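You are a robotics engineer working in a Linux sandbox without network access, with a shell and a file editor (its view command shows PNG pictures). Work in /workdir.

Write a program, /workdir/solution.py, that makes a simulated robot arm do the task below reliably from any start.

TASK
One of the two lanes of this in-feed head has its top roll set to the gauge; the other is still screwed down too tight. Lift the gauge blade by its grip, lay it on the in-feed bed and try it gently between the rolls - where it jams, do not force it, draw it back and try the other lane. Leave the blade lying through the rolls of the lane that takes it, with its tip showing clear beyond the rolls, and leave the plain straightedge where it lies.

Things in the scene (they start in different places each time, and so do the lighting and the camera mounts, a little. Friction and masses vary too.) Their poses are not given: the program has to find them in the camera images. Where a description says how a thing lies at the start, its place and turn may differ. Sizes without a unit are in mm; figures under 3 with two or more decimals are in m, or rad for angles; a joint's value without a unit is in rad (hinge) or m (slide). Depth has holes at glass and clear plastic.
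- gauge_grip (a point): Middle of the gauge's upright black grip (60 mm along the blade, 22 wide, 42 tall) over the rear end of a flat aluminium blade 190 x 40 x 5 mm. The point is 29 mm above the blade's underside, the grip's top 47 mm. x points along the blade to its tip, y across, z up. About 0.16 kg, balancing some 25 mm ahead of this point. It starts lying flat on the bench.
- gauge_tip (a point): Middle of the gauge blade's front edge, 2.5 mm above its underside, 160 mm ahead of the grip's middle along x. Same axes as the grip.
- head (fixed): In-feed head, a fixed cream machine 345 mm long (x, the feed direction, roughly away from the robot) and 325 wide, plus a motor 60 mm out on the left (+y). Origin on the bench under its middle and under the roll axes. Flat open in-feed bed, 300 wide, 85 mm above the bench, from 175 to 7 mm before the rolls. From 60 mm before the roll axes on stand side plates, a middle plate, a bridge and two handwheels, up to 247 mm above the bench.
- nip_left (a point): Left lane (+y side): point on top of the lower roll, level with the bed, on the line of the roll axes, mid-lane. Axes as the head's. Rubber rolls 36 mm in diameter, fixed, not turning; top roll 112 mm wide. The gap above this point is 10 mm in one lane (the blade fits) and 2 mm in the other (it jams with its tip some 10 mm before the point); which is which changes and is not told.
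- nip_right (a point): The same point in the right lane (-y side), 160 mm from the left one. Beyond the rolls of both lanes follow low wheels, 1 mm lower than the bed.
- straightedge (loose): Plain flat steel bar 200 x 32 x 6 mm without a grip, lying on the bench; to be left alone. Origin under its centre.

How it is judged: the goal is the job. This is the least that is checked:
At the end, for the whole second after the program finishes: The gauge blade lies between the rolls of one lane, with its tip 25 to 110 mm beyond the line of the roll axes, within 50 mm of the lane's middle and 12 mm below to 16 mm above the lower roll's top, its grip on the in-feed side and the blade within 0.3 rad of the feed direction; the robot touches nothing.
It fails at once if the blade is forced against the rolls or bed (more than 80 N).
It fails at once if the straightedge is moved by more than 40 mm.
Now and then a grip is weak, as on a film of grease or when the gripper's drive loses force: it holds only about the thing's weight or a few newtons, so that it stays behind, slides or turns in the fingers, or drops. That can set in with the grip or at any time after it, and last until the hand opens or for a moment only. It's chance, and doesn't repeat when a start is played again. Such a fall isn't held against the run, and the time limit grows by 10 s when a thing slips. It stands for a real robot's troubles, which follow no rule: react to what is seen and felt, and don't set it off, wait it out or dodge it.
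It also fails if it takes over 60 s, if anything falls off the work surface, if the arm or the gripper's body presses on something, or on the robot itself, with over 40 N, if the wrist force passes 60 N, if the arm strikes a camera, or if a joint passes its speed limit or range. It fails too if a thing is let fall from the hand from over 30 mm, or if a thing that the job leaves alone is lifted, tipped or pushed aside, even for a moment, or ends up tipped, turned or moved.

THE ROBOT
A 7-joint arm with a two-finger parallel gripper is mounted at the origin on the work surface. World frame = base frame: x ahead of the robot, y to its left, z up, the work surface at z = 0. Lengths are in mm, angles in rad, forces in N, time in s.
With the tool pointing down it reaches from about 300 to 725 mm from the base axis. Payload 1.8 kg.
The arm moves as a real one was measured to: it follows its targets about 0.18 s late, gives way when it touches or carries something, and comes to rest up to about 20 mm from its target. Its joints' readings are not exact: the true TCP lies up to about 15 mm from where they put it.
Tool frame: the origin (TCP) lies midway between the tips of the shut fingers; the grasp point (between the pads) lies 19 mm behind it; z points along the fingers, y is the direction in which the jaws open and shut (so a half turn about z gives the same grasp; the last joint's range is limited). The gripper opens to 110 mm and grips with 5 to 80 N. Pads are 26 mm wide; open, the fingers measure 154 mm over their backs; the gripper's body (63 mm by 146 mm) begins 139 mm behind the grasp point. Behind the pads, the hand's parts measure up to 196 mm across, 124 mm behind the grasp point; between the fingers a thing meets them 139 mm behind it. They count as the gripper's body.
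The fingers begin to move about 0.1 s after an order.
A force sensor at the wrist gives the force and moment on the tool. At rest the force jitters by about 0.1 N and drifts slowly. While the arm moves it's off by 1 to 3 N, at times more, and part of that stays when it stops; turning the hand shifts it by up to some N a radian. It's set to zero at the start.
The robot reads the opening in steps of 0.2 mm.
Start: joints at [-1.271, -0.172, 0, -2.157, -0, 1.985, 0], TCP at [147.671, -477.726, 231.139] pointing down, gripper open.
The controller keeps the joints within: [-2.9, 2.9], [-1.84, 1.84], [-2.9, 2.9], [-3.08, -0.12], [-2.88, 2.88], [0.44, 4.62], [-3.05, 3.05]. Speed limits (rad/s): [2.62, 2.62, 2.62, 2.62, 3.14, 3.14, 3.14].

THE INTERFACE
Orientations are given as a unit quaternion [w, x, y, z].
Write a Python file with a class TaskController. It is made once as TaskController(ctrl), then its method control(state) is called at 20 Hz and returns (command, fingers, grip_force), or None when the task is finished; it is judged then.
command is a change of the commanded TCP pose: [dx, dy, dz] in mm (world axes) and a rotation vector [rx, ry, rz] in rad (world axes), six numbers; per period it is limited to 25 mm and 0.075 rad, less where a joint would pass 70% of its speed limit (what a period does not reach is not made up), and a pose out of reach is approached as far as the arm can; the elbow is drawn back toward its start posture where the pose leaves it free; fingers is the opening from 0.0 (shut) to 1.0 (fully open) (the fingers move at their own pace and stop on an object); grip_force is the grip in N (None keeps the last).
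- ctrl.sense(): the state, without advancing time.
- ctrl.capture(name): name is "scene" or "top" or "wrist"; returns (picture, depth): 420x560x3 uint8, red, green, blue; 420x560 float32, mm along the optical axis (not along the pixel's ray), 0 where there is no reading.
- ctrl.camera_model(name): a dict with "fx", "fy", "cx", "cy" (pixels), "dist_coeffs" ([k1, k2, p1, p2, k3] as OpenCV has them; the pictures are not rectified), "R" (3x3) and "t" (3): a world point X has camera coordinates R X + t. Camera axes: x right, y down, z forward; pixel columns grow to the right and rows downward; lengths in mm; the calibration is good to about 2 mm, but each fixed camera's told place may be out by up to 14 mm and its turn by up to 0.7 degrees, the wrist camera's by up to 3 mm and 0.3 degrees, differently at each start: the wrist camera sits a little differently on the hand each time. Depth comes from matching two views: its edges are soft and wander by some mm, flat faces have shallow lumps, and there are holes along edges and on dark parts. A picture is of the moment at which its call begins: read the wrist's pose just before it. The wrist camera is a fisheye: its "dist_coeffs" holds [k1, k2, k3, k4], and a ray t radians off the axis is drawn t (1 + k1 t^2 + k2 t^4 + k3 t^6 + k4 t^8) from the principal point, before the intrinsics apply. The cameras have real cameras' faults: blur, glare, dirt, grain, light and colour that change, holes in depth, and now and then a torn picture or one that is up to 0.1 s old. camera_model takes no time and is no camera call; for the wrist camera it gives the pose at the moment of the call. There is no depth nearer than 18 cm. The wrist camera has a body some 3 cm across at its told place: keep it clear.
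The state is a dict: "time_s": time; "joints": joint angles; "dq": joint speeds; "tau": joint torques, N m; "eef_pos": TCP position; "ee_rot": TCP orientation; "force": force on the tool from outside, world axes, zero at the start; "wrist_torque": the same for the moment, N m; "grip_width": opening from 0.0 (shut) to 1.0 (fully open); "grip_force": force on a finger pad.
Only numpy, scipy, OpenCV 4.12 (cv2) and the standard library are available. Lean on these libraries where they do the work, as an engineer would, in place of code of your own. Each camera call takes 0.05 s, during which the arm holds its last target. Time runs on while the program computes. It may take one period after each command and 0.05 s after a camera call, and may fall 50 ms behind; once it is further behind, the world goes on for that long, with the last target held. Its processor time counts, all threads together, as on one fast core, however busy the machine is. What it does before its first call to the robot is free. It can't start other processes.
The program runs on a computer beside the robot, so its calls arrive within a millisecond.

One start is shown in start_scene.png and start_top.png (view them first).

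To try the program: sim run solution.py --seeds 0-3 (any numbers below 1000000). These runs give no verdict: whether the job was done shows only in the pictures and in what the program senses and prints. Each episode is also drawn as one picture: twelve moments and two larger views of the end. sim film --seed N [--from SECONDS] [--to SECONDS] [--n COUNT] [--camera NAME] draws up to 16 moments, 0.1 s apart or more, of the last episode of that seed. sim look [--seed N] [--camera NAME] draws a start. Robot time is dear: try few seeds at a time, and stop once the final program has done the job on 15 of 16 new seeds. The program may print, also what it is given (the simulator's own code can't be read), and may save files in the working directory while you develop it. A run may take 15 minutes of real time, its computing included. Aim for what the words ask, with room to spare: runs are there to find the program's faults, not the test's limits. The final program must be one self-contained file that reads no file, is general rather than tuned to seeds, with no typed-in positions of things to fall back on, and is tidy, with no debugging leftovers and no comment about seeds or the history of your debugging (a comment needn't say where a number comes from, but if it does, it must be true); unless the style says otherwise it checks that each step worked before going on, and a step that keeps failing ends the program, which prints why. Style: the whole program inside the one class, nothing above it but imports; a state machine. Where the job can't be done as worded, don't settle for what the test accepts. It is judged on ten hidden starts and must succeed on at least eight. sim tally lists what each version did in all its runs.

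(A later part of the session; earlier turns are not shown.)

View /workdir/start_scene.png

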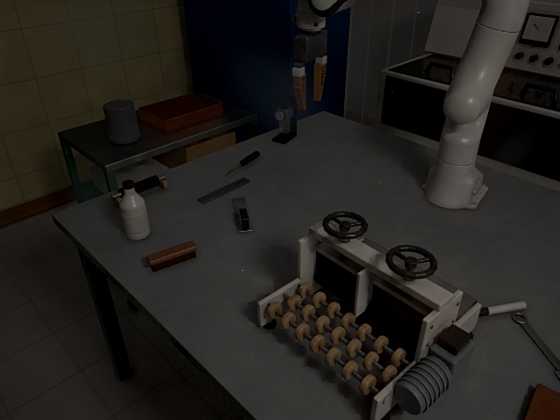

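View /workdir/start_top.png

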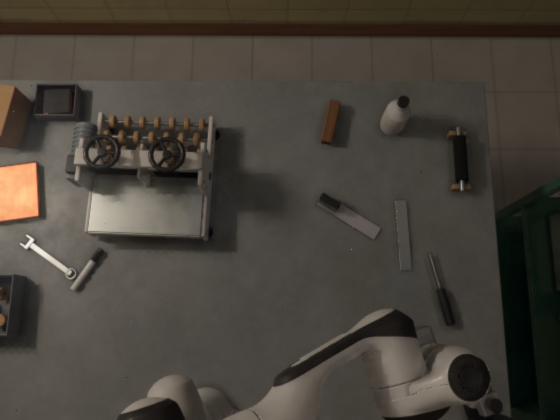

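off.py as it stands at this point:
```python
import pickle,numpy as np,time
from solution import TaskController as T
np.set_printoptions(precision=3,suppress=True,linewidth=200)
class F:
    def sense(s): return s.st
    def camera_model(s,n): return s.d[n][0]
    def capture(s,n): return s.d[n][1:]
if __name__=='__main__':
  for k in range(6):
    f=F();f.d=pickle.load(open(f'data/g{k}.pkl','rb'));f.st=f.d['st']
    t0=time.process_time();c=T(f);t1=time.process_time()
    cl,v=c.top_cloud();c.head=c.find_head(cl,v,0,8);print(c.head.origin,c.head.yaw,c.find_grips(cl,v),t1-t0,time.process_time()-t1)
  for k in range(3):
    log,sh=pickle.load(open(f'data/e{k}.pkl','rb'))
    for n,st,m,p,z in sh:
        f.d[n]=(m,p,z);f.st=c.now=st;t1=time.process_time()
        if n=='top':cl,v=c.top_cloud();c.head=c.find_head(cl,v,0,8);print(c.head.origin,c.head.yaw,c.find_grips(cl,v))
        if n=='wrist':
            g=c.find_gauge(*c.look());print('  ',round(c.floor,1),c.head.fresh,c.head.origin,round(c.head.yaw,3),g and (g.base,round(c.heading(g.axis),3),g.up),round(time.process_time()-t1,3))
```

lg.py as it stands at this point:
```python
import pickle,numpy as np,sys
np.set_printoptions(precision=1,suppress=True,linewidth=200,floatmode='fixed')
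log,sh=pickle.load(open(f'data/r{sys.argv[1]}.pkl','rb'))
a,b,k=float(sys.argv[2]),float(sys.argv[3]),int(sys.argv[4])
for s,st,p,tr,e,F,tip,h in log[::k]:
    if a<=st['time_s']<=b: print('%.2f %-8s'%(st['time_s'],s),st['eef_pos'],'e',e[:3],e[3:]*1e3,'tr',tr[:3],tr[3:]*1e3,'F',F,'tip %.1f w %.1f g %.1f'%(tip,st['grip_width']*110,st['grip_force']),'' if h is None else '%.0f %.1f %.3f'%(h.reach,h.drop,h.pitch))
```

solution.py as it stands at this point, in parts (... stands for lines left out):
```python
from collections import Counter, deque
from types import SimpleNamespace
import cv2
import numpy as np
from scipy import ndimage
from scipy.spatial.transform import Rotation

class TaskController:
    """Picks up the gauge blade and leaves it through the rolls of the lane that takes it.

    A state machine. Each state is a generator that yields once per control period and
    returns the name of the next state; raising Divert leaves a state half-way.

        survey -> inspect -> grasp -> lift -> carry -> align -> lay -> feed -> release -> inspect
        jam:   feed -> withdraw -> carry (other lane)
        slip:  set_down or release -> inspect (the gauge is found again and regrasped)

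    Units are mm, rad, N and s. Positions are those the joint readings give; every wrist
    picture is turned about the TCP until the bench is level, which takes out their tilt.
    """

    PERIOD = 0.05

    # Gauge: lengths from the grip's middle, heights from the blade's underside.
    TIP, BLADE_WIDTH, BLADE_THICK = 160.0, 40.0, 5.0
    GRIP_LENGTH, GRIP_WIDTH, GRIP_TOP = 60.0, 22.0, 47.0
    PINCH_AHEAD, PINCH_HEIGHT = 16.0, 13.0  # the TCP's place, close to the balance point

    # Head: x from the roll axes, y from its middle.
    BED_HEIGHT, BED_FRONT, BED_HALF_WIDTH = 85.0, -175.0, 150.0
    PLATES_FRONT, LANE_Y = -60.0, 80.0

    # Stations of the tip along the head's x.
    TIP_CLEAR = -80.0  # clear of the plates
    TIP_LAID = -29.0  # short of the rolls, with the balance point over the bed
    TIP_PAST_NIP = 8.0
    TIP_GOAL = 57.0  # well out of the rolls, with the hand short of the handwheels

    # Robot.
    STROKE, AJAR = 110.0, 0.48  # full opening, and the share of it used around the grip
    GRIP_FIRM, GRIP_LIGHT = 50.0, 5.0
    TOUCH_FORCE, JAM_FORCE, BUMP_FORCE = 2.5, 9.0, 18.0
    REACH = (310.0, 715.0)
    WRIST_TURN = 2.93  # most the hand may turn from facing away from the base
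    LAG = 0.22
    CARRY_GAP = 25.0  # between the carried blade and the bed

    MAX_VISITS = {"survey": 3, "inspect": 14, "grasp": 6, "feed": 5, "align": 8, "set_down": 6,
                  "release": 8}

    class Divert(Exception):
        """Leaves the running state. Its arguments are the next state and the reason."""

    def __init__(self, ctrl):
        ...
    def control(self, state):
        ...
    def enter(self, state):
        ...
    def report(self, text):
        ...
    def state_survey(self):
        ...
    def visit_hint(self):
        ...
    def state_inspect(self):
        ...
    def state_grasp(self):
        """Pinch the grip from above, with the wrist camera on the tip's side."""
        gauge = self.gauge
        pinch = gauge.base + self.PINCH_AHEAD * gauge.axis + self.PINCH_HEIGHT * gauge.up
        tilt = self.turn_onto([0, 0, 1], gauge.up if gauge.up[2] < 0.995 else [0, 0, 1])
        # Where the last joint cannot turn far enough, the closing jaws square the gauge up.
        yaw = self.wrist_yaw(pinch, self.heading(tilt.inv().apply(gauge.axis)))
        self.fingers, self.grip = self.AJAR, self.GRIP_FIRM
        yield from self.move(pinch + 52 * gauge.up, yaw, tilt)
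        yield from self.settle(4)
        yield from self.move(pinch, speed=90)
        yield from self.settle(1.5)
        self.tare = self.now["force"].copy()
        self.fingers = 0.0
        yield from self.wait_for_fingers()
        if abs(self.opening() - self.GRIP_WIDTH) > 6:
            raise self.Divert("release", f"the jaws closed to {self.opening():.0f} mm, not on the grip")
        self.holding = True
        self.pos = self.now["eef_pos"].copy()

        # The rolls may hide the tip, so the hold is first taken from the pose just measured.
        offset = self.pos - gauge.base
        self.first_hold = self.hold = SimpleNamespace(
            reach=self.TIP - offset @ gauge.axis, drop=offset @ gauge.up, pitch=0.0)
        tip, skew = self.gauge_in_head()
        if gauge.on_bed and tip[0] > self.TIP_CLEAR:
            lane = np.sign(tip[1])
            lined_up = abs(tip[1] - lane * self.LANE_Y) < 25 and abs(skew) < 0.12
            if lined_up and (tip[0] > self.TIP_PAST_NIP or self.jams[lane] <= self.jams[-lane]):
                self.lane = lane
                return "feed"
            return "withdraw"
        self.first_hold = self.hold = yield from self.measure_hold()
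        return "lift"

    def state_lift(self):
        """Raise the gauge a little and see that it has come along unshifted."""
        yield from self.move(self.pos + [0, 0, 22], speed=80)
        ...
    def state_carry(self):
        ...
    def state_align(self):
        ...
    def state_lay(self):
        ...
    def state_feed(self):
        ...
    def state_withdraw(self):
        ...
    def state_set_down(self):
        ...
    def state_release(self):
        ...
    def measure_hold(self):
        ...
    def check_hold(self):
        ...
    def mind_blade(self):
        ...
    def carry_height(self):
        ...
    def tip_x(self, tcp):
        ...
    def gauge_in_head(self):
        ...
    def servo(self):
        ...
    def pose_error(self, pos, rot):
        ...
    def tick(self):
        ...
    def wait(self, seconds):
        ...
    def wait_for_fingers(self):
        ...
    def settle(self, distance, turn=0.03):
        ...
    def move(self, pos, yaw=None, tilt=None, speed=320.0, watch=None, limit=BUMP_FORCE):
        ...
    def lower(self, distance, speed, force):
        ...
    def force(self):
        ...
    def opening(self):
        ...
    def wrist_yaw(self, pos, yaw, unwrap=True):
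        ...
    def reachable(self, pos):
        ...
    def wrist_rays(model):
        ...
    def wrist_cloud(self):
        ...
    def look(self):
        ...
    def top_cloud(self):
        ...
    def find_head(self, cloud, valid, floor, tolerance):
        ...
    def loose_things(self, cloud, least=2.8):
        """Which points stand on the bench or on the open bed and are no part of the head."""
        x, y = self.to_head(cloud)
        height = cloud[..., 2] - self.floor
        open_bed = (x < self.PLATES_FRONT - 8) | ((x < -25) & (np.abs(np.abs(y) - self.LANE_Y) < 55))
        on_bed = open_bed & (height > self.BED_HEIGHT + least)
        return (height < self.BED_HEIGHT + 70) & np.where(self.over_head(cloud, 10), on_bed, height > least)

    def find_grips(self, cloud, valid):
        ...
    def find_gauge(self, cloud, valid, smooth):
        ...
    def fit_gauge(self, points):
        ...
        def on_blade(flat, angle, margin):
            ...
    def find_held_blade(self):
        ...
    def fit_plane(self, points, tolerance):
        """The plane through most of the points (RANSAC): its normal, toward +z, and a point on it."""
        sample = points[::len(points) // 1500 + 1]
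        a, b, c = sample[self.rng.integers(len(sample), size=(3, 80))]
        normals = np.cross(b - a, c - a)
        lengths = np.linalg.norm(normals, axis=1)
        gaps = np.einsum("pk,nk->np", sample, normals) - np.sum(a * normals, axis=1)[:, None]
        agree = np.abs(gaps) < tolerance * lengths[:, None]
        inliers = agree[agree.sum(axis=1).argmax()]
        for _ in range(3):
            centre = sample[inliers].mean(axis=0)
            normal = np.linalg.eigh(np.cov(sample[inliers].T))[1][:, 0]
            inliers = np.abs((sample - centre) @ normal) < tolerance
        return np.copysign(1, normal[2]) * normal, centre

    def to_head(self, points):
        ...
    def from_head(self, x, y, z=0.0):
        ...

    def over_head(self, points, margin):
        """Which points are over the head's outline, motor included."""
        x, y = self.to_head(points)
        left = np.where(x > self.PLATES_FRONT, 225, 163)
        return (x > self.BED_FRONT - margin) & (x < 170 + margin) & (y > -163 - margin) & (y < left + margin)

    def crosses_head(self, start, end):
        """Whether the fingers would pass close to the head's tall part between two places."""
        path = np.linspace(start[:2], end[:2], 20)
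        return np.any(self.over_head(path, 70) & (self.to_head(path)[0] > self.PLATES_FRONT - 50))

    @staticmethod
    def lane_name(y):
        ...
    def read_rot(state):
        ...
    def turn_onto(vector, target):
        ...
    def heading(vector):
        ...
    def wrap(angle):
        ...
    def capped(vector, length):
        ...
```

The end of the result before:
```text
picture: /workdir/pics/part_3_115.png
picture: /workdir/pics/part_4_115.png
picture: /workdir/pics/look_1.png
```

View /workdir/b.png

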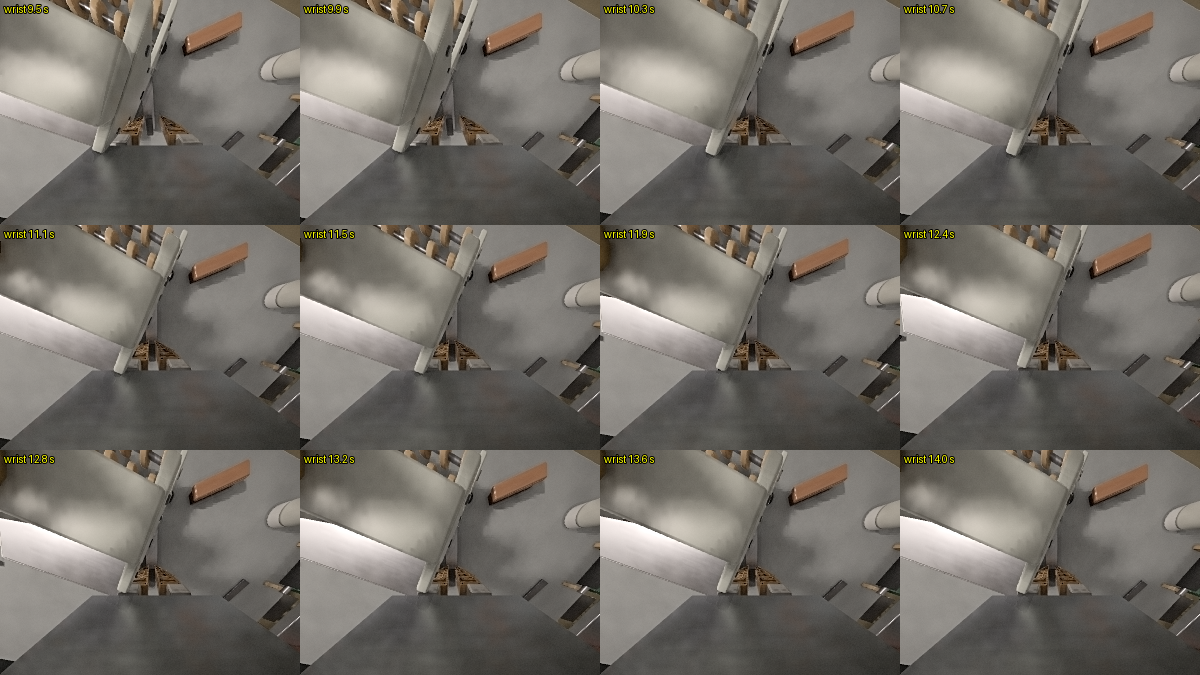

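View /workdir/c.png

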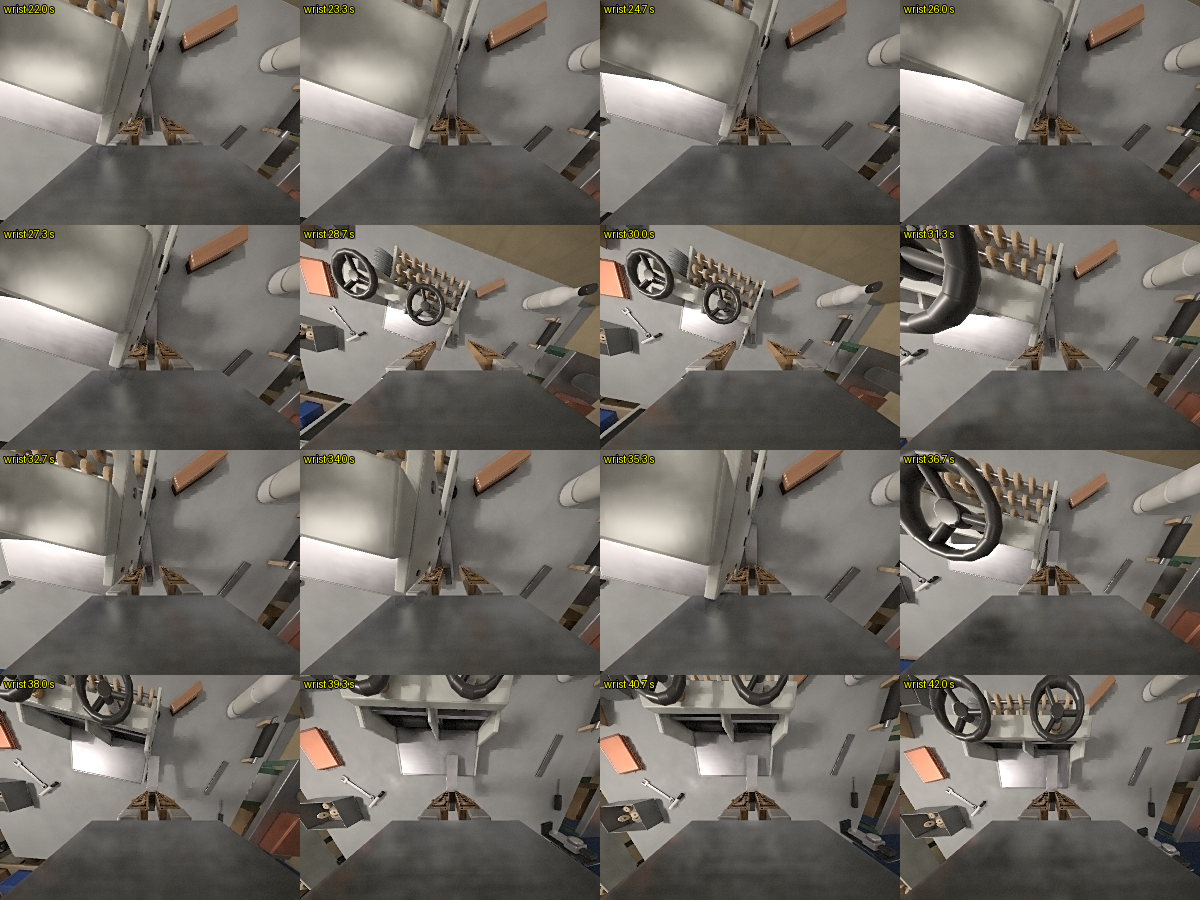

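```bash
cd /workdir; python3 -c "
import cv2;i=cv2.imread('pics/look_1.png');print(i.shape);h,w=i.shape[:2];cv2.imwrite('a.png',cv2.resize(i[int(h*.2):int(h*.7),int(w*.2):int(w*.7)],None,fx=4*560/w,fy=4*560/w,interpolation=cv2.INTER_CUBIC))"
```

View /workdir/a.png

```text
(420, 560, 3)
```

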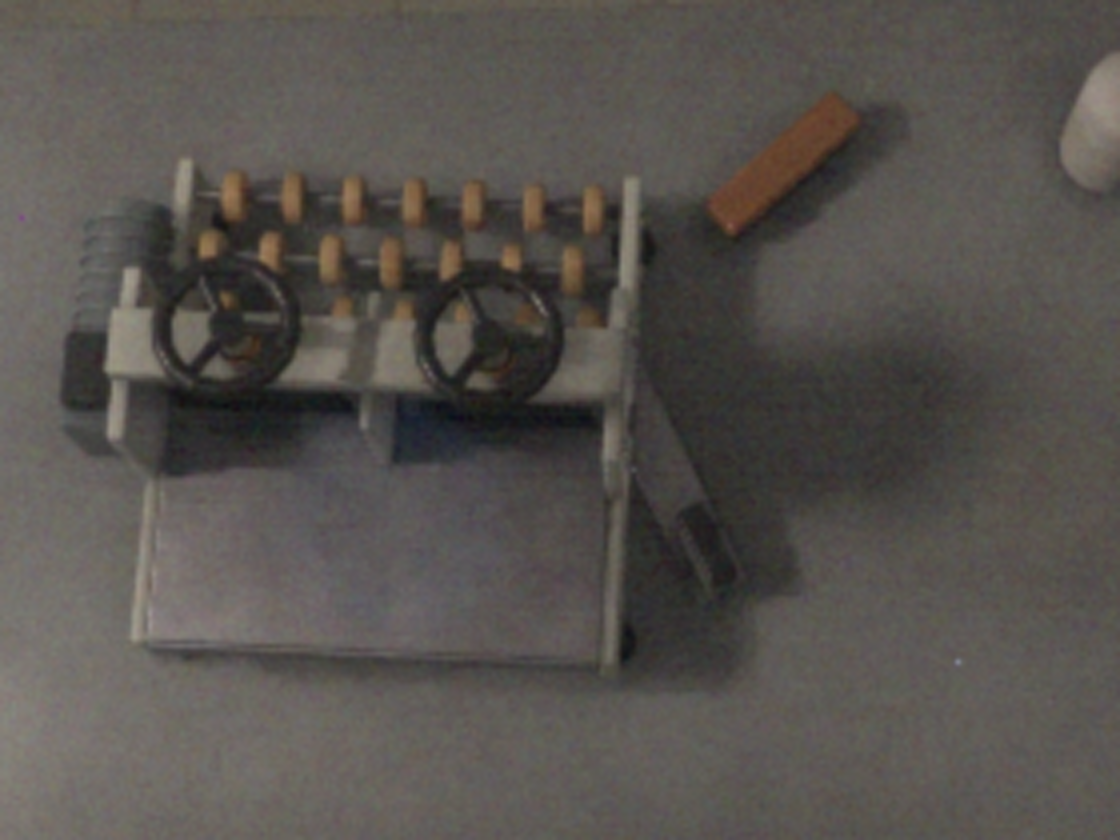

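```bash
cd /workdir; cp solution.py v1.py; python3 - <<'E'
s=open('solution.py').read()
def rep(a,b):
    global s
    assert s.count(a)==1,(s.count(a),a)
    s=s.replace(a,b)
rep("""        self.first_hold = self.hold = yield from self.measure_hold()
        return "lift"

    def state_lift(self):
        \"\"\"Raise the gauge a little and see that it has come along unshifted.\"\"\"
""","""        return "draw_out" if gauge.base[2] < self.floor + 10 and gauge.up[2] > 0.99 else "lift"

    def state_draw_out(self):
        \"\"\"The head stands on feet: slide a blade that may reach under it out along the bench.\"\"\"
        forward = np.array([np.cos(self.yaw), np.sin(self.yaw), 0])
        side = np.cross([0, 0, self.BLADE_WIDTH / 2], forward)
        spine = self.pos + np.outer(np.linspace(0, self.hold.reach, 8), forward)
        outline = np.vstack([spine - side, spine + side])
        here = self.to_head(self.pos)
        away = here - np.clip(here, [self.BED_FRONT, -self.HALF_WIDTH], [self.HEAD_END, self.HALF_WIDTH])
        away = self.capped(away, 1) - [max(0.0, np.cos(self.yaw - self.head.yaw)), 0]
        step = np.r_[self.head.axes @ self.capped(away, 1) * 5, 0]
        steps = next((n for n in range(60) if not self.over_head(outline + n * step, 45).any()), 0)
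        if steps:
            self.sliding = True
            yield from self.move(self.pos + steps * step + [0, 0, 2], speed=90)
            yield from self.settle(4)
        return "lift"

    def state_lift(self):
        \"\"\"Raise the gauge a little and see that it has come along unshifted.\"\"\"
        self.first_hold = self.hold = yield from self.measure_hold()
""")
rep("""        survey -> inspect -> grasp -> lift -> carry -> align -> lay -> feed -> release -> inspect
""","""        survey -> inspect -> grasp -> draw_out -> lift -> carry -> align -> lay -> feed
               -> release -> inspect -> done
""")
rep("""    PLATES_FRONT, LANE_Y = -60.0, 80.0
""","""    PLATES_FRONT, LANE_Y = -60.0, 80.0
    HEAD_END, HALF_WIDTH, MOTOR_OUT = 170.0, 162.5, 60.0
""")
rep("""        left = np.where(x > self.PLATES_FRONT, 225, 163)
        return (x > self.BED_FRONT - margin) & (x < 170 + margin) & (y > -163 - margin) & (y < left + margin)
""","""        left = self.HALF_WIDTH + self.MOTOR_OUT * (x > self.PLATES_FRONT)
        return ((x > self.BED_FRONT - margin) & (x < self.HEAD_END + margin)
                & (y > -self.HALF_WIDTH - margin) & (y < left + margin))
""")
rep("""        return (height < self.BED_HEIGHT + 70) & np.where(self.over_head(cloud, 10), on_bed, height > least)
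""","""        in_head = self.over_head(cloud, 10) & (height > 2 * self.BLADE_THICK)
        return (height < self.BED_HEIGHT + 70) & np.where(in_head, on_bed, height > least)
""")
rep("""        agree = np.abs(gaps) < tolerance * lengths[:, None]
        inliers = agree[agree.sum(axis=1).argmax()]
""","""        agree = np.abs(gaps) < tolerance * lengths[:, None]
        weight = np.where(np.abs(normals[:, 2]) > 0.7 * lengths, 1.0, 0.01)
        inliers = agree[np.argmax(weight * agree.sum(axis=1))]
""")
rep("""The plane through most of the points (RANSAC): its normal, toward +z, and a point on it.""","""RANSAC plane, preferring one that faces along z: its normal, toward +z, and a point on it.""")
open('solution.py','w').write(s)
E
python3 off.py | cut -c1-150 | grep False; cat solution.py tail.py > dev.py; sim run dev.py --seeds 115 | cut -c1-170; sim film --seed 115 --from 5 --to 16 --n 12 --camera wrist; cp $(ls -t pics/part_*_115.png | head -1) b.png
```

View /workdir/b.png

```text
   6.9 False [558.52  116.789] 0.185 (array([ 455.111, -299.529,    6.615]), np.float64(-0.4), array([0.002, 0.004, 1.   ])) 0.016
   6.6 False [558.52  116.789] 0.185 (array([ 457.103, -298.197,    6.439]), np.float64(-0.394), array([-0.001, -0.003,  1.   ])) 0.016
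   6.4 False [558.52  116.789] 0.185 (array([ 457.682, -297.935,    6.502]), np.float64(-0.391), array([ 0.001, -0.002,  1.   ])) 0.016
   3.9 False [605.916  56.943] -0.082 (array([ 598.508, -367.963,    4.191]), np.float64(0.996), array([0.003, 0.003, 1.   ])) 0.019
   4.4 False [605.916  56.943] -0.082 (array([ 599.999, -366.295,    4.343]), np.float64(0.993), array([0.   , 0.001, 1.   ])) 0.019
   4.6 False [605.916  56.943] -0.082 (array([ 600.915, -366.941,    4.539]), np.float64(0.996), array([-0.001,  0.002,  1.   ])) 0.019
   4.0 False [621.967 144.38 ] -0.011 (array([ 448.562, -287.902,    4.089]), np.float64(-1.338), array([0.016, 0.001, 1.   ])) 0.016
   4.1 False [621.967 144.38 ] -0.011 (array([ 450.573, -287.125,    4.175]), np.float64(-1.327), array([ 0.005, -0.   ,  1.   ])) 0.016
   4.2 False [621.967 144.38 ] -0.011 (array([ 451.131, -286.827,    4.103]), np.float64(-1.326), array([0.006, 0.001, 1.   ])) 0.017
seed 115: ran (37.95 s)
  peaks (forces smoothed over 0.04 s; joint_speed as a share of its limit): {'wrist_N': 11.19, 'joint_speed': 0.42}
  printed:
      0.0 > survey    [ 147.3 -476.5  230.1] e [0. 0. 0.] [0. 0. 0.] F [0. 0. 0.] q7 -0.00  
      2.5 > inspect   [ 514.1 -242.7  277.2] e [23.8  4.5  2. ] [ 1.5 21.1 37.1] F [ 1.5  1.3 -0.1] q7 0.00  
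      5.5 > inspect   [ 501.1 -264.1  119.5] e [ -1.6   0.8 -23.6] [ 3.8 -2.1 27.3] F [ 1.1  0.6 -2. ] q7 -0.79  
      5.7 > grasp     [ 499.6 -263.1  101.6] e [ 0.9 -0.6  5.6] [ -2.6 -10.9  24. ] F [-0.2 -0.  -0.6] q7 -0.79  
     10.2 > draw_out  [ 547.7 -234.7   12.3] e [ 0.2 -5.2  3.1] [-9.1 -0.9 -3. ] F [-0.7  2.2 -2.9] q7 -0.75 hold 142.4 9.8 0.000 
     13.3 > lift      [ 463.7 -306.2   12.6] e [ 4.2 -4.6  1.8] [-0.9  0.9  0.8] F [ 0.2  8.7 -5.1] q7 -0.94 hold 142.4 9.8 0.000 
     14.4 > carry     [ 470.9 -312.1   38.7] e [-3.4  1.9 -2. ] [1.9 5.8 1.1] F [-0.   8.6 -5. ] q7 -0.94 hold 142.8 9.8 0.000 
     17.6 > align     [ 397.2 -104.7  125.3] e [ 0.2 15.1 -2.5] [  1.9 -19.4 -78.1] F [ 0.2 10.2 -4.4] q7 -0.28 hold 142.5 9.9 -0.002 
     20.8 > lay       [ 459.1 -101.6  103.1] e [-1.5  0.2  0.4] [-1.1 -2.4  0.1] F [ 0.   8.8 -5.1] q7 -0.13 hold 141.9 9.8 -0.001 
     21.9 > feed      [ 458.8 -101.9   96.7] e [-1.2  0.5 -0.1] [-0.4 -2.2  0.6] F [-0.2 -0.2  3.3] q7 -0.12 hold 143.5 9.9 -0.004 bedgap 0.1
     24.0 s feed: the right lane jams with the tip at -9 mm
     24.0 > withdraw  [ 476.2 -103.1   97. ] e [12.5 -0.8 -0.4] [ -1.6 -14.2   0.1] F [-9.2  0.5  5.5] q7 -0.11 hold 143.5 9.9 -0.004 bedgap 0.4
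     25.9 > carry     [ 425.9 -100.   111.4] e [-23.4   2.7   7.6] [ 4.7  2.2 14. ] F [ 0.1 -0.4  0.6] q7 -0.11 hold 142.1 10.0 0.004 
     26.9 > align     [420.7  52.  118.3] e [-2.1 16.2  4.6] [ 12.    8.2 -30. ] F [-0.6  2.3 -0.1] q7 0.17 hold 141.8 10.1 0.003 
     29.3 > lay       [472.4  60.8 104.4] e [ 1.  -0.2 -0.7] [ 1.9  1.7 -0.4] F [-0.2 -0.2  0.4] q7 0.22 hold 143.0 10.0 0.004 
     30.1 > feed      [475.3  61.   96.9] e [-2.1 -0.3 -0.1] [-0.6  0.7 -1.3] F [ 0.1 -0.2  0.9] q7 0.22 hold 143.1 10.0 0.003 bedgap -0.0
     34.0 > release   [560.7  54.   97.5] e [-5.1  0.5 -0.6] [ 1.8  0.5 -1.1] F [-0.1  0.1  3.1] q7 0.20 hold 143.1 10.0 0.003 bedgap 0.5
     35.8 > inspect   [481.5  57.8 187.3] e [-41.5   4.7  10.5] [ 13.3 -19.7 -27. ] F [-1.4 -0.2  1. ] q7 0.20 hold 143.1 10.0 0.003 
     36.6 s inspect: the blade lies through the left lane, its tip 58 mm beyond the rolls
     36.6 > done      [451.2  59.7 188.1] e [-0.7  3.   4. ] [  2.2 -15.3  -2.3] F [-0.   0.   0.8] q7 0.22 hold 143.1 10.0 0.003 
    tag 20037
seed 115 drawn, picture: /workdir/pics/film_45_115.png
1 run
picture: /workdir/pics/part_5_115.png
```

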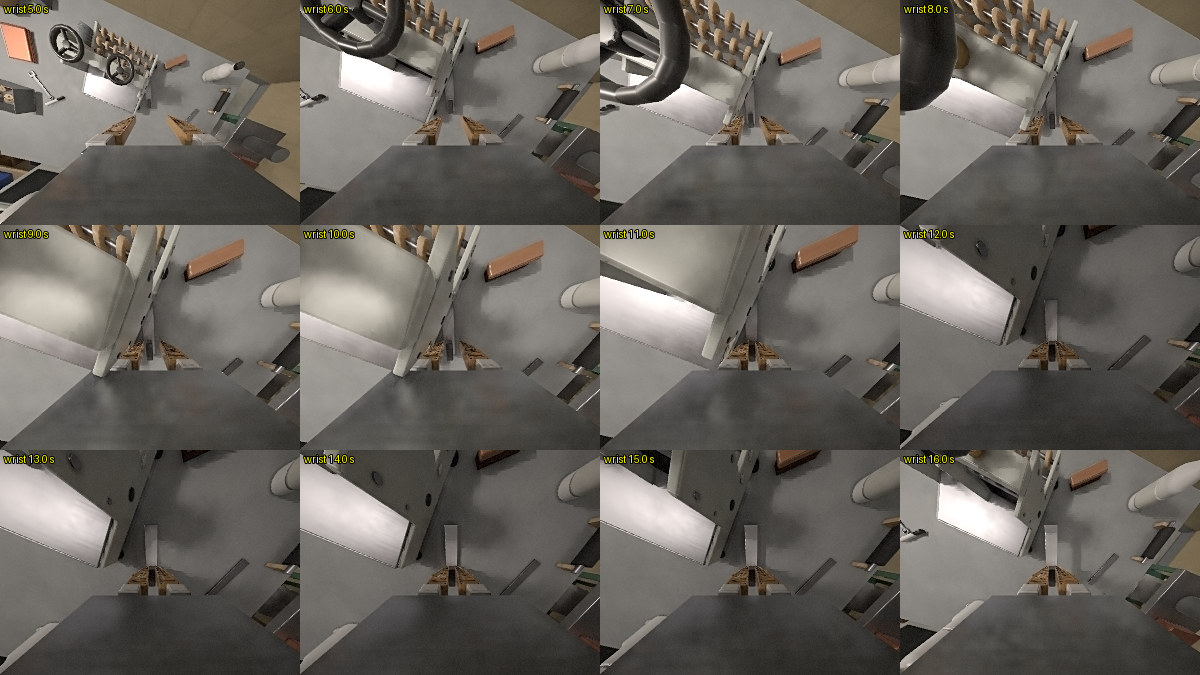

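```bash
cd /workdir; python3 lg.py 20037 7.6 10.2 5 | cut -c1-150; python3 - <<'E'
s=open('solution.py').read()
def rep(a,b):
    global s
    assert s.count(a)==1,(s.count(a),a)
    s=s.replace(a,b)
rep("""        pinch = gauge.base + self.PINCH_AHEAD * gauge.axis + self.PINCH_HEIGHT * gauge.up
""","""        pinch, rear = (gauge.base + ahead * gauge.axis + self.PINCH_HEIGHT * gauge.up
                       for ahead in (self.PINCH_AHEAD, self.PINCH_REAR))
        if not gauge.on_bed and self.plate_gap(pinch) < min(self.HAND_ROOM, self.plate_gap(rear) - 5):
            pinch = rear
""")
rep("""close to the balance point
""","""close to the balance point
    PINCH_REAR = -12.0  # its place where the head leaves the hand no room for that
""")
rep("""    LAG = 0.22
""","""    LAG = 0.22
    HAND_ROOM = 105.0  # wanted between the TCP and the head's plates
""")
rep("""    def crosses_head(self""","""    def plate_gap(self, point):
        \"\"\"Distance in plan from a point to the head's tall part.\"\"\"
        beyond = np.abs(self.to_head(point)) - [-self.PLATES_FRONT, self.HALF_WIDTH]
        return np.linalg.norm(np.maximum(beyond, 0))

    def crosses_head(self""")
open('solution.py','w').write(s)
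E
cat solution.py tail.py > dev.py; sim run dev.py --seeds 115 | cut -c1-170;python3 lg.py 20037 7.6 10.2 5 | cut -c1-150
```

```text
7.75 grasp    [ 549.6 -244.7   65.9] e [ -0.8   2.6 -13.7] [ 5.4 -2.9  0.6] tr [ 3.4 -1.4  2.3] [  0.6  14.5 -18.8] F [0.3 0.1 0.4] tip 0.0 w 52.8 g 0
8.00 grasp    [ 545.7 -243.0   54.7] e [  3.0   1.3 -24.1] [ -0.8 -17.7   0.5] tr [ 3.4 -0.9  1.8] [  2.0  12.9 -18.6] F [ 0.5 -0.2  0.7] tip 0.0 w 52
8.25 grasp    [ 547.2 -245.7   33.5] e [  1.5   4.1 -17.5] [ -1.5 -17.6   3.3] tr [ 3.4 -0.9  1.8] [  2.0  12.9 -18.6] F [-0.3 -2.1  1.4] tip 0.0 w 52
8.50 grasp    [ 547.7 -249.4   19.8] e [ 0.9  7.8 -4.4] [ -0.3 -15.3   7.9] tr [ 4.1  2.2 -1.3] [  1.1   0.3 -13.7] F [-0.7 -3.6  2.1] tip 0.0 w 52.8 
8.75 grasp    [ 549.7 -250.1   17.4] e [-1.1  8.5 -2.0] [ 3.5 -7.3  7.1] tr [ 3.9  5.5 -2.7] [ 2.6 -7.8 -8.1] F [-1.3 -4.4  2.9] tip 0.0 w 52.8 g 2.5 
9.00 grasp    [ 551.1 -250.5   15.9] e [-2.4  9.0 -0.4] [7.0 1.0 6.7] tr [ 2.8  8.8 -3.3] [ 6.9 -9.2 -2.9] F [-1.2 -5.4  4.1] tip 0.0 w 52.8 g 3.1 
9.25 grasp    [ 551.2 -250.5   15.6] e [-2.6  8.9 -0.2] [7.6 2.1 6.4] tr [ 1.4 12.1 -3.4] [12.5 -7.6  2.0] F [-1.2 -5.9  4.6] tip 0.0 w 52.8 g 3.6 
9.50 grasp    [ 551.2 -250.4   15.6] e [-2.5  8.8 -0.2] [7.8 2.2 6.2] tr [-0.0 15.4 -3.5] [18.3 -6.0  6.7] F [-0.8 -6.9  4.6] tip 0.0 w 52.8 g 4.0 
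9.75 grasp    [ 551.2 -250.2   15.7] e [-2.6  8.6 -0.2] [7.4 3.5 5.6] tr [-1.4 18.7 -3.6] [24.2 -3.9 11.2] F [ 0.0 -7.9  4.1] tip 0.0 w 52.8 g 4.5 
10.00 grasp    [ 551.4 -249.9   15.6] e [-2.8  8.3 -0.2] [5.3 5.1 3.2] tr [-2.9 22.0 -3.7] [28.8 -0.5 14.4] F [ 0.3 -0.3 -0.0] tip 0.0 w 52.8 g 4.9 
seed 115: ran (35.55 s)
  peaks (forces smoothed over 0.04 s; joint_speed as a share of its limit): {'wrist_N': 9.67, 'joint_speed': 0.42}
  printed:
      0.0 > survey    [ 147.3 -476.5  230.1] e [0. 0. 0.] [0. 0. 0.] F [0. 0. 0.] q7 -0.00  
      2.5 > inspect   [ 514.1 -242.7  277.2] e [23.8  4.5  2. ] [ 1.5 21.1 37.1] F [ 1.5  1.3 -0.1] q7 0.00  
      5.5 > inspect   [ 501.1 -264.1  119.5] e [ -1.6   0.8 -23.6] [ 3.8 -2.1 27.3] F [ 1.1  0.6 -2. ] q7 -0.79  
      5.7 > grasp     [ 499.6 -263.1  101.6] e [ 0.9 -0.6  5.6] [ -2.6 -10.9  24. ] F [-0.2 -0.  -0.6] q7 -0.79  
     10.0 > draw_out  [ 522.8 -252.1   15.9] e [-0.3  0.4 -0.5] [3.  2.4 2.3] F [ 0.1 -0.1  0.1] q7 -0.78 hold 171.9 13.5 0.000 
     11.7 > lift      [ 447.1 -321.6   16.8] e [3.1 0.5 1. ] [ -1.9 -11.4   9.8] F [ 0.  -0.3 -1.1] q7 -0.97 hold 171.9 13.5 0.000 
     12.8 > carry     [ 450.2 -321.2   43.5] e [-0.4  0.8 -3.6] [ 6.6  9.7 -0.8] F [ 0.4 -0.5 -1.3] q7 -0.98 hold 171.9 13.4 -0.001 
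     15.9 > align     [372.3 -98.9 127.8] e [-3.8 11.8 -1.7] [ -8.   -3.6 -72. ] F [ 0.9  2.1 -1.2] q7 -0.33 hold 171.8 13.4 -0.001 
     18.4 > lay       [427.7 -99.2 107.3] e [ 0.6 -0.2 -0.3] [ 0.6  3.  -0.9] F [ 0.2  0.2 -1.6] q7 -0.17 hold 172.0 13.5 -0.002 
     19.6 > feed      [ 431.5 -100.3  100. ] e [-3.7  0.9  0. ] [0.8 3.  0.4] F [ 0.1 -0.1  2.1] q7 -0.16 hold 173.0 13.3 -0.001 bedgap 0.1
     21.7 s feed: the right lane jams with the tip at -9 mm
     21.7 > withdraw  [ 447.2 -100.7  100.2] e [12.6 -0.8 -0.2] [ -1.8 -15.1   0.1] F [-9.   0.8  5.1] q7 -0.13 hold 173.0 13.3 -0.001 bedgap 0.3
     23.6 > carry     [393.  -97.5 115.8] e [-20.1   2.    6.7] [ 3.2  3.1 18.9] F [-0.8  0.8  1.1] q7 -0.13 hold 172.0 13.4 -0.003 
     24.6 > align     [386.9  52.4 121.2] e [ 0.7 17.3  4.4] [ 13.4   7.1 -36.1] F [ 0.2  1.5 -0.8] q7 0.14 hold 171.8 13.3 -0.002 
     27.1 > lay       [443.1  63.7 107.9] e [ 0.8 -0.4 -1. ] [ 2.4  2.2 -0.3] F [-0.8 -0.4  0.1] q7 0.23 hold 171.8 13.3 -0.002 
     27.9 > feed      [445.8  63.7 100.1] e [-1.9 -0.2 -0.1] [-0.6  1.4 -1.4] F [0.7 0.1 0.9] q7 0.23 hold 173.0 13.3 -0.003 bedgap -0.1
     31.8 > release   [530.2  57.2 100.7] e [-5.   0.5 -0.7] [1.4 0.3 5.7] F [0.6 0.1 3.3] q7 0.22 hold 173.0 13.3 -0.003 bedgap 0.5
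     33.5 > inspect   [480.6  60.2 182.7] e [-40.1   3.8  15.2] [ 11.3 -21.4 -19.5] F [-0.2  1.   2.1] q7 0.21 hold 173.0 13.3 -0.003 
     34.2 s inspect: the blade lies through the left lane, its tip 56 mm beyond the rolls
     34.2 > done      [450.   60.3 188.3] e [-0.3  3.7  3.6] [  6.8 -18.6  -8.8] F [0.5 0.1 1.1] q7 0.23 hold 173.0 13.3 -0.003 
    tag 20037
seed 115 drawn, picture: /workdir/pics/film_46_115.png
1 run
7.75 grasp    [ 524.4 -253.8   65.6] e [ -1.7   1.6 -13.3] [2.1 2.7 5.0] tr [6.4 0.7 1.7] [ 10.0   4.3 -20.4] F [0.2 0.0 0.4] tip 0.0 w 52.8 g 0.0 
8.00 grasp    [ 521.2 -251.5   54.2] e [  1.4  -0.4 -23.7] [ -5.3 -11.1   4.7] tr [6.2 1.0 1.2] [ 10.2   4.3 -18.8] F [ 0.5 -0.1  0.6] tip 0.0 w 52.8 
8.25 grasp    [ 522.6 -251.2   31.3] e [ -0.1  -0.5 -15.3] [ -9.0 -14.1   3.9] tr [6.2 1.0 1.2] [ 10.2   4.3 -18.8] F [-0.1 -0.4  0.2] tip 0.0 w 52.8 
8.50 grasp    [ 523.4 -251.4   14.8] e [-0.9 -0.3  0.6] [-10.4 -14.8   3.7] tr [5.9 0.7 0.2] [  2.5  -7.0 -16.0] F [-0.1 -0.6 -0.1] tip 0.0 w 52.8 g 0
8.75 grasp    [ 526.9 -252.8   13.6] e [-4.3  1.1  1.8] [-4.6 -4.0  2.8] tr [4.3 1.0 1.2] [ -2.8 -13.5 -13.6] F [ 0.3 -0.3 -0.1] tip 0.0 w 52.8 g 0.0 
9.00 grasp    [ 527.1 -252.9   11.9] e [-4.6  1.2  3.5] [-1.4  0.8  2.1] tr [1.6 1.7 2.7] [ -4.6 -13.8 -11.9] F [ 0.2 -0.4  0.3] tip 0.0 w 52.8 g 0.0 
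9.25 grasp    [ 525.4 -252.5   11.3] e [-2.8  0.8  4.1] [-0.6 -0.0  2.1] tr [-0.4  2.2  4.9] [ -5.3 -13.5 -10.3] F [ 0.2 -0.1 -0.3] tip 0.0 w 52.8 g 0
9.50 grasp    [ 524.1 -252.3   14.0] e [-1.6  0.6  1.4] [1.4 1.6 2.2] tr [-1.5  2.6  6.4] [ -4.9 -12.9  -8.7] F [ 0.1 -0.1 -0.1] tip 0.0 w 52.8 g 0.0 
9.75 grasp    [ 523.2 -252.2   15.8] e [-0.7  0.5 -0.4] [2.8 2.7 2.2] tr [-2.0  2.9  6.5] [ -3.1 -11.1  -7.0] F [ 0.3  0.1 -0.1] tip 0.0 w 52.8 g 0.0 
10.00 draw_out [ 522.8 -252.1   15.9] e [-0.1 -0.1  0.0] [3.0 2.4 2.3] tr [-2.2  3.1  6.2] [-0.9 -9.2 -5.4] F [ 0.1 -0.1  0.1] tip 69.1 w 19.9 g 49.7
```

```bash
cd /workdir; for r in 200-203 204-207 208-211 212-215; do sim run solution.py --seeds $r | grep -v -e drawn -e printed -e ' run$' | sed 's/(forces.*limit)//'; done
python3 - <<'E'
import cv2,glob,numpy as np
ims=[]
for s in range(200,216):
    im=cv2.imread(sorted(glob.glob(f'pics/film_*_{s}.png'))[-1])
    t=np.hstack([cv2.resize(im[675:925,130:470],(300,225)),im[:225,:300],im[450:675,900:]]);cv2.putText(t,str(s),(5,215),0,.8,(0,255,255),2);ims.append(t)
cv2.imwrite('a.png',np.vstack([np.hstack(ims[i:i+2]) for i in range(0,16,2)]))
E
```

View /workdir/a.png

```text
seed 200: ran (27.75 s)
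  peaks : {'wrist_N': 3.75, 'joint_speed': 0.4}
     26.4 s inspect: the blade lies through the right lane, its tip 58 mm beyond the rolls
seed 201: ran (37.05 s)
  peaks : {'wrist_N': 10.8, 'joint_speed': 0.4}
     22.1 s feed: the right lane jams with the tip at -9 mm
     35.7 s inspect: the blade lies through the left lane, its tip 58 mm beyond the rolls
seed 202: ran (29.05 s)
  peaks : {'wrist_N': 3.03, 'joint_speed': 0.38}
     27.7 s inspect: the blade lies through the right lane, its tip 56 mm beyond the rolls
seed 203: ran (25.45 s)
  peaks : {'wrist_N': 2.67, 'joint_speed': 0.39}
     24.1 s inspect: the blade lies through the right lane, its tip 60 mm beyond the rolls
seed 204: ran (30.2 s)
  peaks : {'wrist_N': 3.48, 'joint_speed': 0.4}
     28.9 s inspect: the blade lies through the right lane, its tip 58 mm beyond the rolls
seed 205: ran (26.3 s)
  peaks : {'wrist_N': 2.72, 'joint_speed': 0.35}
     24.9 s inspect: the blade lies through the right lane, its tip 59 mm beyond the rolls
seed 206: ran (47.7 s)
  peaks : {'wrist_N': 10.14, 'joint_speed': 0.45}
     11.9 s lift: the gauge has shifted in the fingers
     32.9 s feed: the right lane jams with the tip at -8 mm
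     46.4 s inspect: the blade lies through the left lane, its tip 59 mm beyond the rolls
seed 207: ran (25.3 s)
  peaks : {'wrist_N': 3.85, 'joint_speed': 0.35}
     23.9 s inspect: the blade lies through the right lane, its tip 56 mm beyond the rolls
seed 208: ran (26.6 s)
  peaks : {'wrist_N': 4.05, 'joint_speed': 0.41}
     25.2 s inspect: the blade lies through the right lane, its tip 58 mm beyond the rolls
seed 209: ran (29.9 s)
  peaks : {'wrist_N': 4.24, 'joint_speed': 0.4}
     28.6 s inspect: the blade lies through the right lane, its tip 59 mm beyond the rolls
seed 210: ran (35.85 s)
  peaks : {'wrist_N': 10.78, 'joint_speed': 0.41}
     20.9 s feed: the right lane jams with the tip at -9 mm
     34.5 s inspect: the blade lies through the left lane, its tip 56 mm beyond the rolls
seed 211: ran (40.15 s)
  peaks : {'wrist_N': 10.82, 'joint_speed': 0.39}
     24.7 s feed: the right lane jams with the tip at -10 mm
     38.8 s inspect: the blade lies through the left lane, its tip 58 mm beyond the rolls
seed 212: ran (27.1 s)
  peaks : {'wrist_N': 4.09, 'joint_speed': 0.4}
     25.8 s inspect: the blade lies through the right lane, its tip 57 mm beyond the rolls
seed 213: ran (24.7 s)
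  peaks : {'wrist_N': 2.8, 'joint_speed': 0.39}
     23.4 s inspect: the blade lies through the right lane, its tip 58 mm beyond the rolls
seed 214: ran (37.1 s)
  peaks : {'wrist_N': 10.88, 'joint_speed': 0.41}
     21.9 s feed: the right lane jams with the tip at -8 mm
     35.8 s inspect: the blade lies through the left lane, its tip 57 mm beyond the rolls
seed 215: ran (24.1 s)
  peaks : {'wrist_N': 3.93, 'joint_speed': 0.39}
     22.8 s inspect: the blade lies through the right lane, its tip 57 mm beyond the rolls
```

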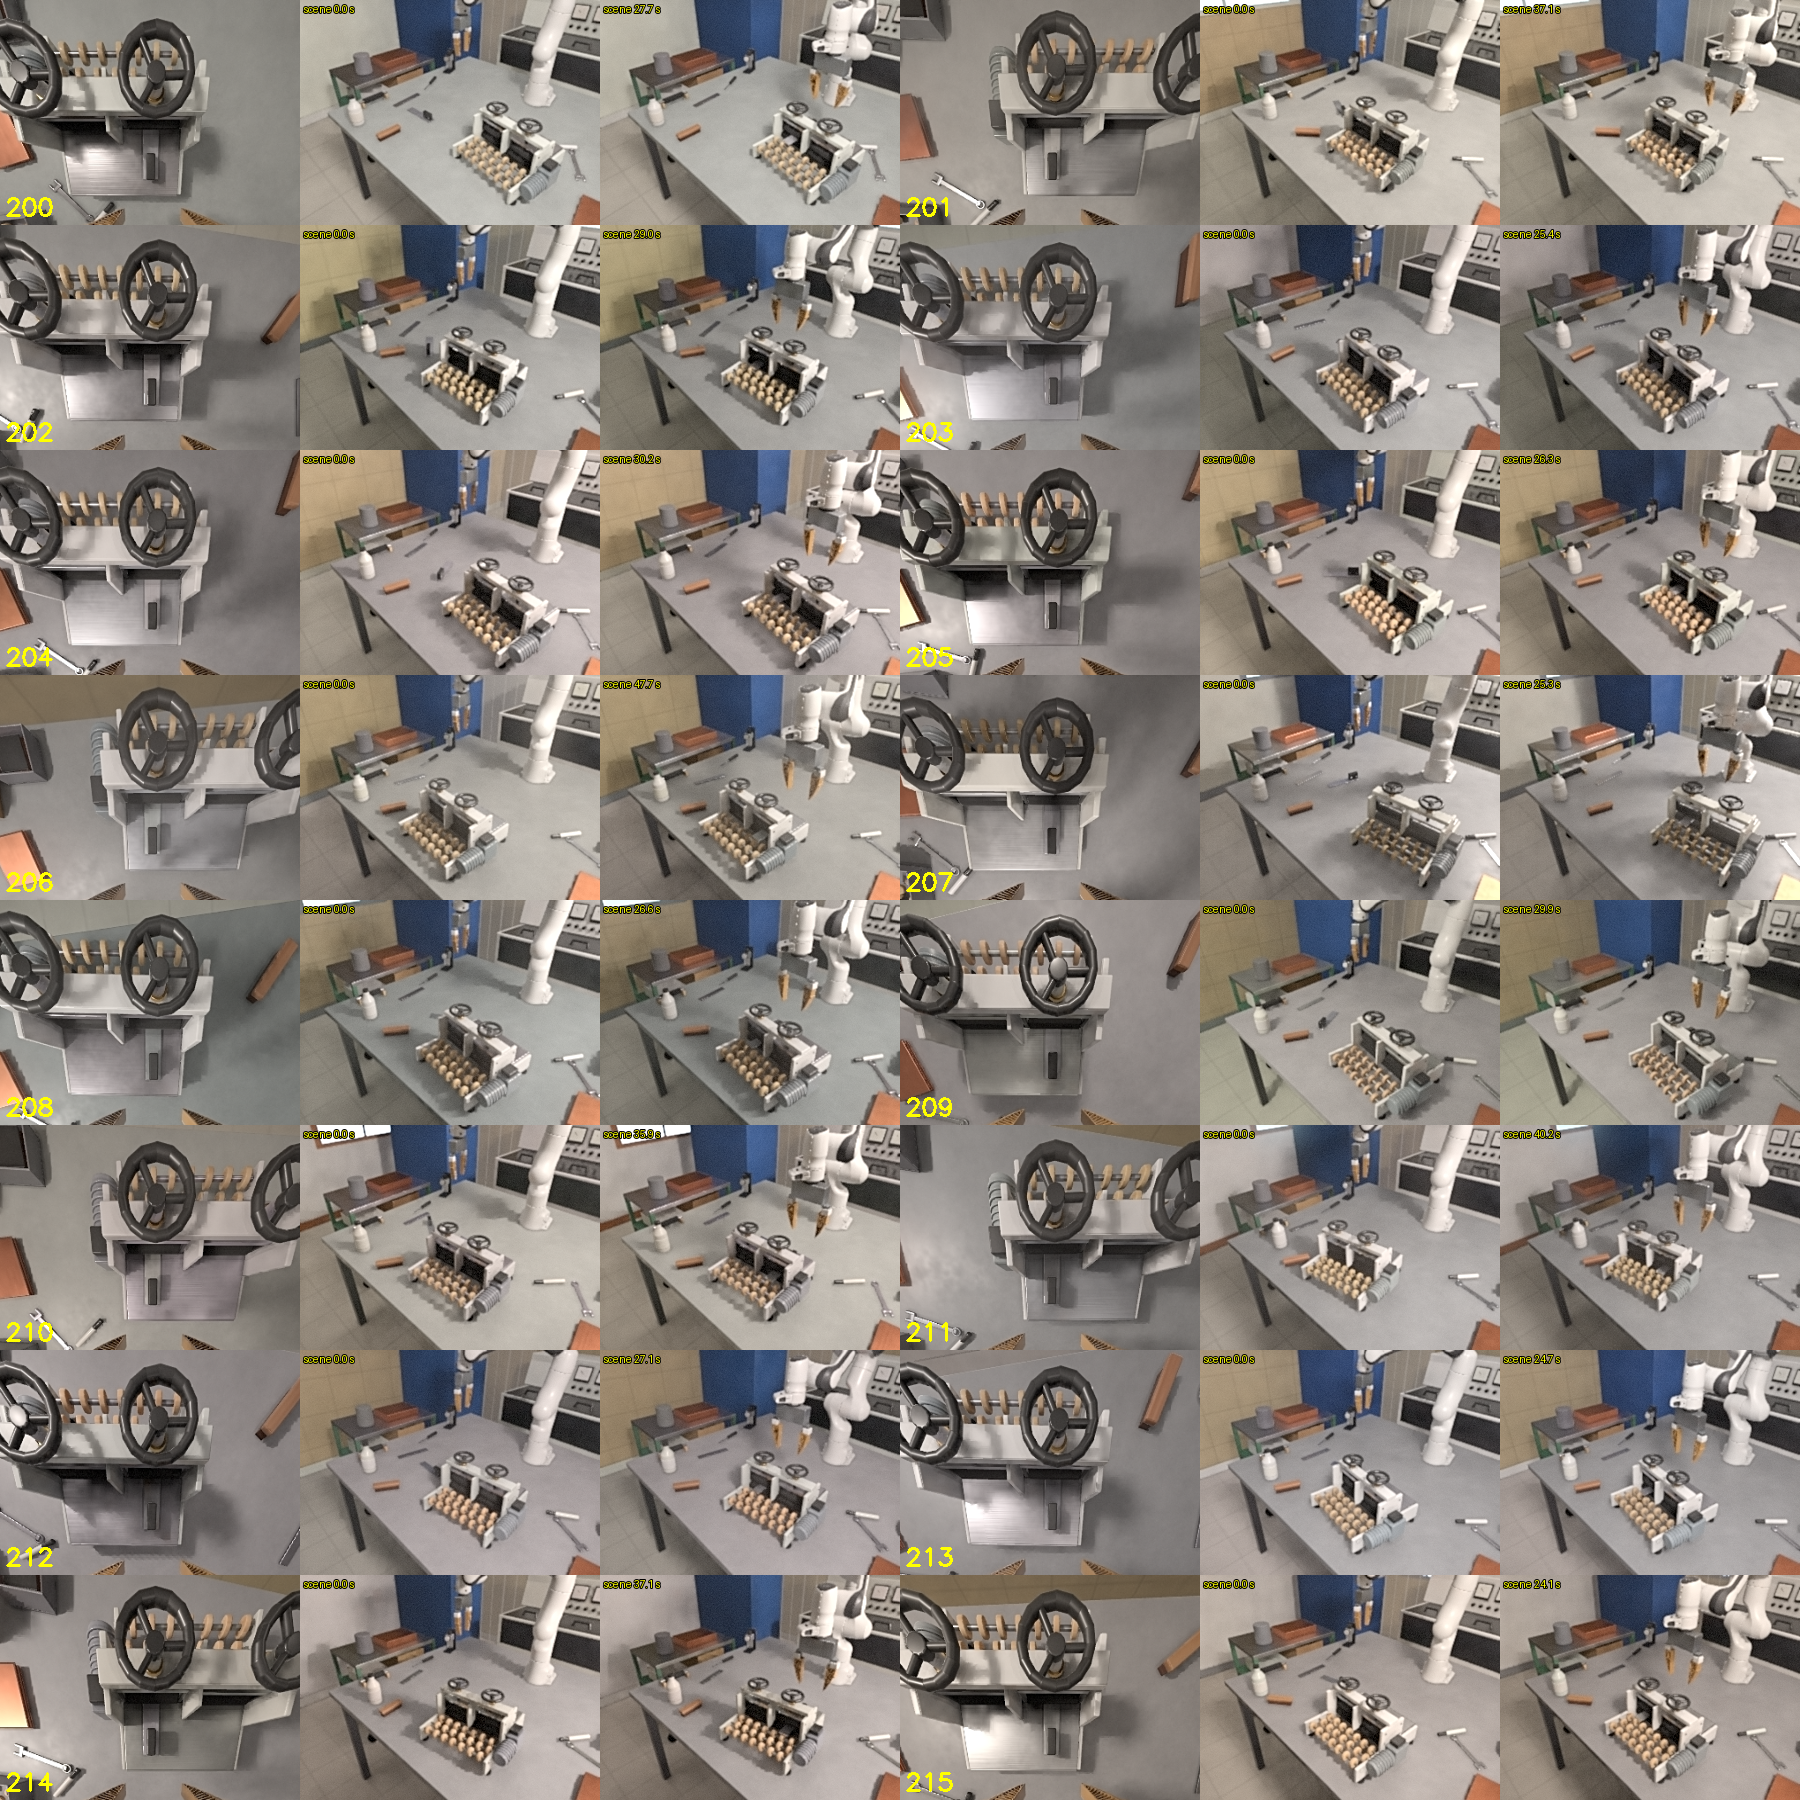

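```bash
cd /workdir; sim tally | tail -30; mkdir -p scratch; mv dev*.py ex.py grab.py inj.py lg.py off.py plans.py t1.py t2.py tail.py v*.py a.png b.png c.png w?.png data scratch/; grep -n -i -E "seed|debug|pickle|open\(" solution.py; wc -l solution.py; ls
```

```text
version 1, grab.py: 6 runs, on seeds 0-5; peak wrist force 0 N, highest fall 0 mm, largest shift of a thing to be left alone 0 mm
version 2, ex.py: 3 runs, on seeds 1-3; peak wrist force 3 N, highest fall 0 mm, largest shift of a thing to be left alone 0 mm
version 3, dev.py: 9 runs, on seeds 0-8; peak wrist force 12 N, highest fall 0 mm, largest shift of a thing to be left alone 0 mm
version 4, dev.py: 4 runs, on seeds 3-6; peak wrist force 20 N, highest fall 77 mm, largest shift of a thing to be left alone 0 mm
version 5, dev.py: 4 runs, on seeds 1-2,7-8; peak wrist force 10 N, highest fall 68 mm, largest shift of a thing to be left alone 0 mm
version 6, dev.py: 1 runs, on seeds 8; peak wrist force 10 N, highest fall 0 mm, largest shift of a thing to be left alone 0 mm
version 7, dev2.py: 1 runs, on seeds 0; peak wrist force 4 N, highest fall 12 mm, largest shift of a thing to be left alone 0 mm
version 8, solution.py: 16 runs, on seeds 100-115; peak wrist force 39 N, highest fall 2 mm, largest shift of a thing to be left alone 0 mm
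version 9, dev.py: 1 runs, on seeds 115; peak wrist force 11 N, highest fall 0 mm, largest shift of a thing to be left alone 0 mm
version 10, dev.py: 1 runs, on seeds 115; peak wrist force 10 N, highest fall 0 mm, largest shift of a thing to be left alone 0 mm
version 11, solution.py as it stands: 16 runs, on seeds 200-215; peak wrist force 11 N, highest fall 0 mm, largest shift of a thing to be left alone 0 mm
756 solution.py
pics
scratch
solution.py
start_scene.png
start_top.png
```

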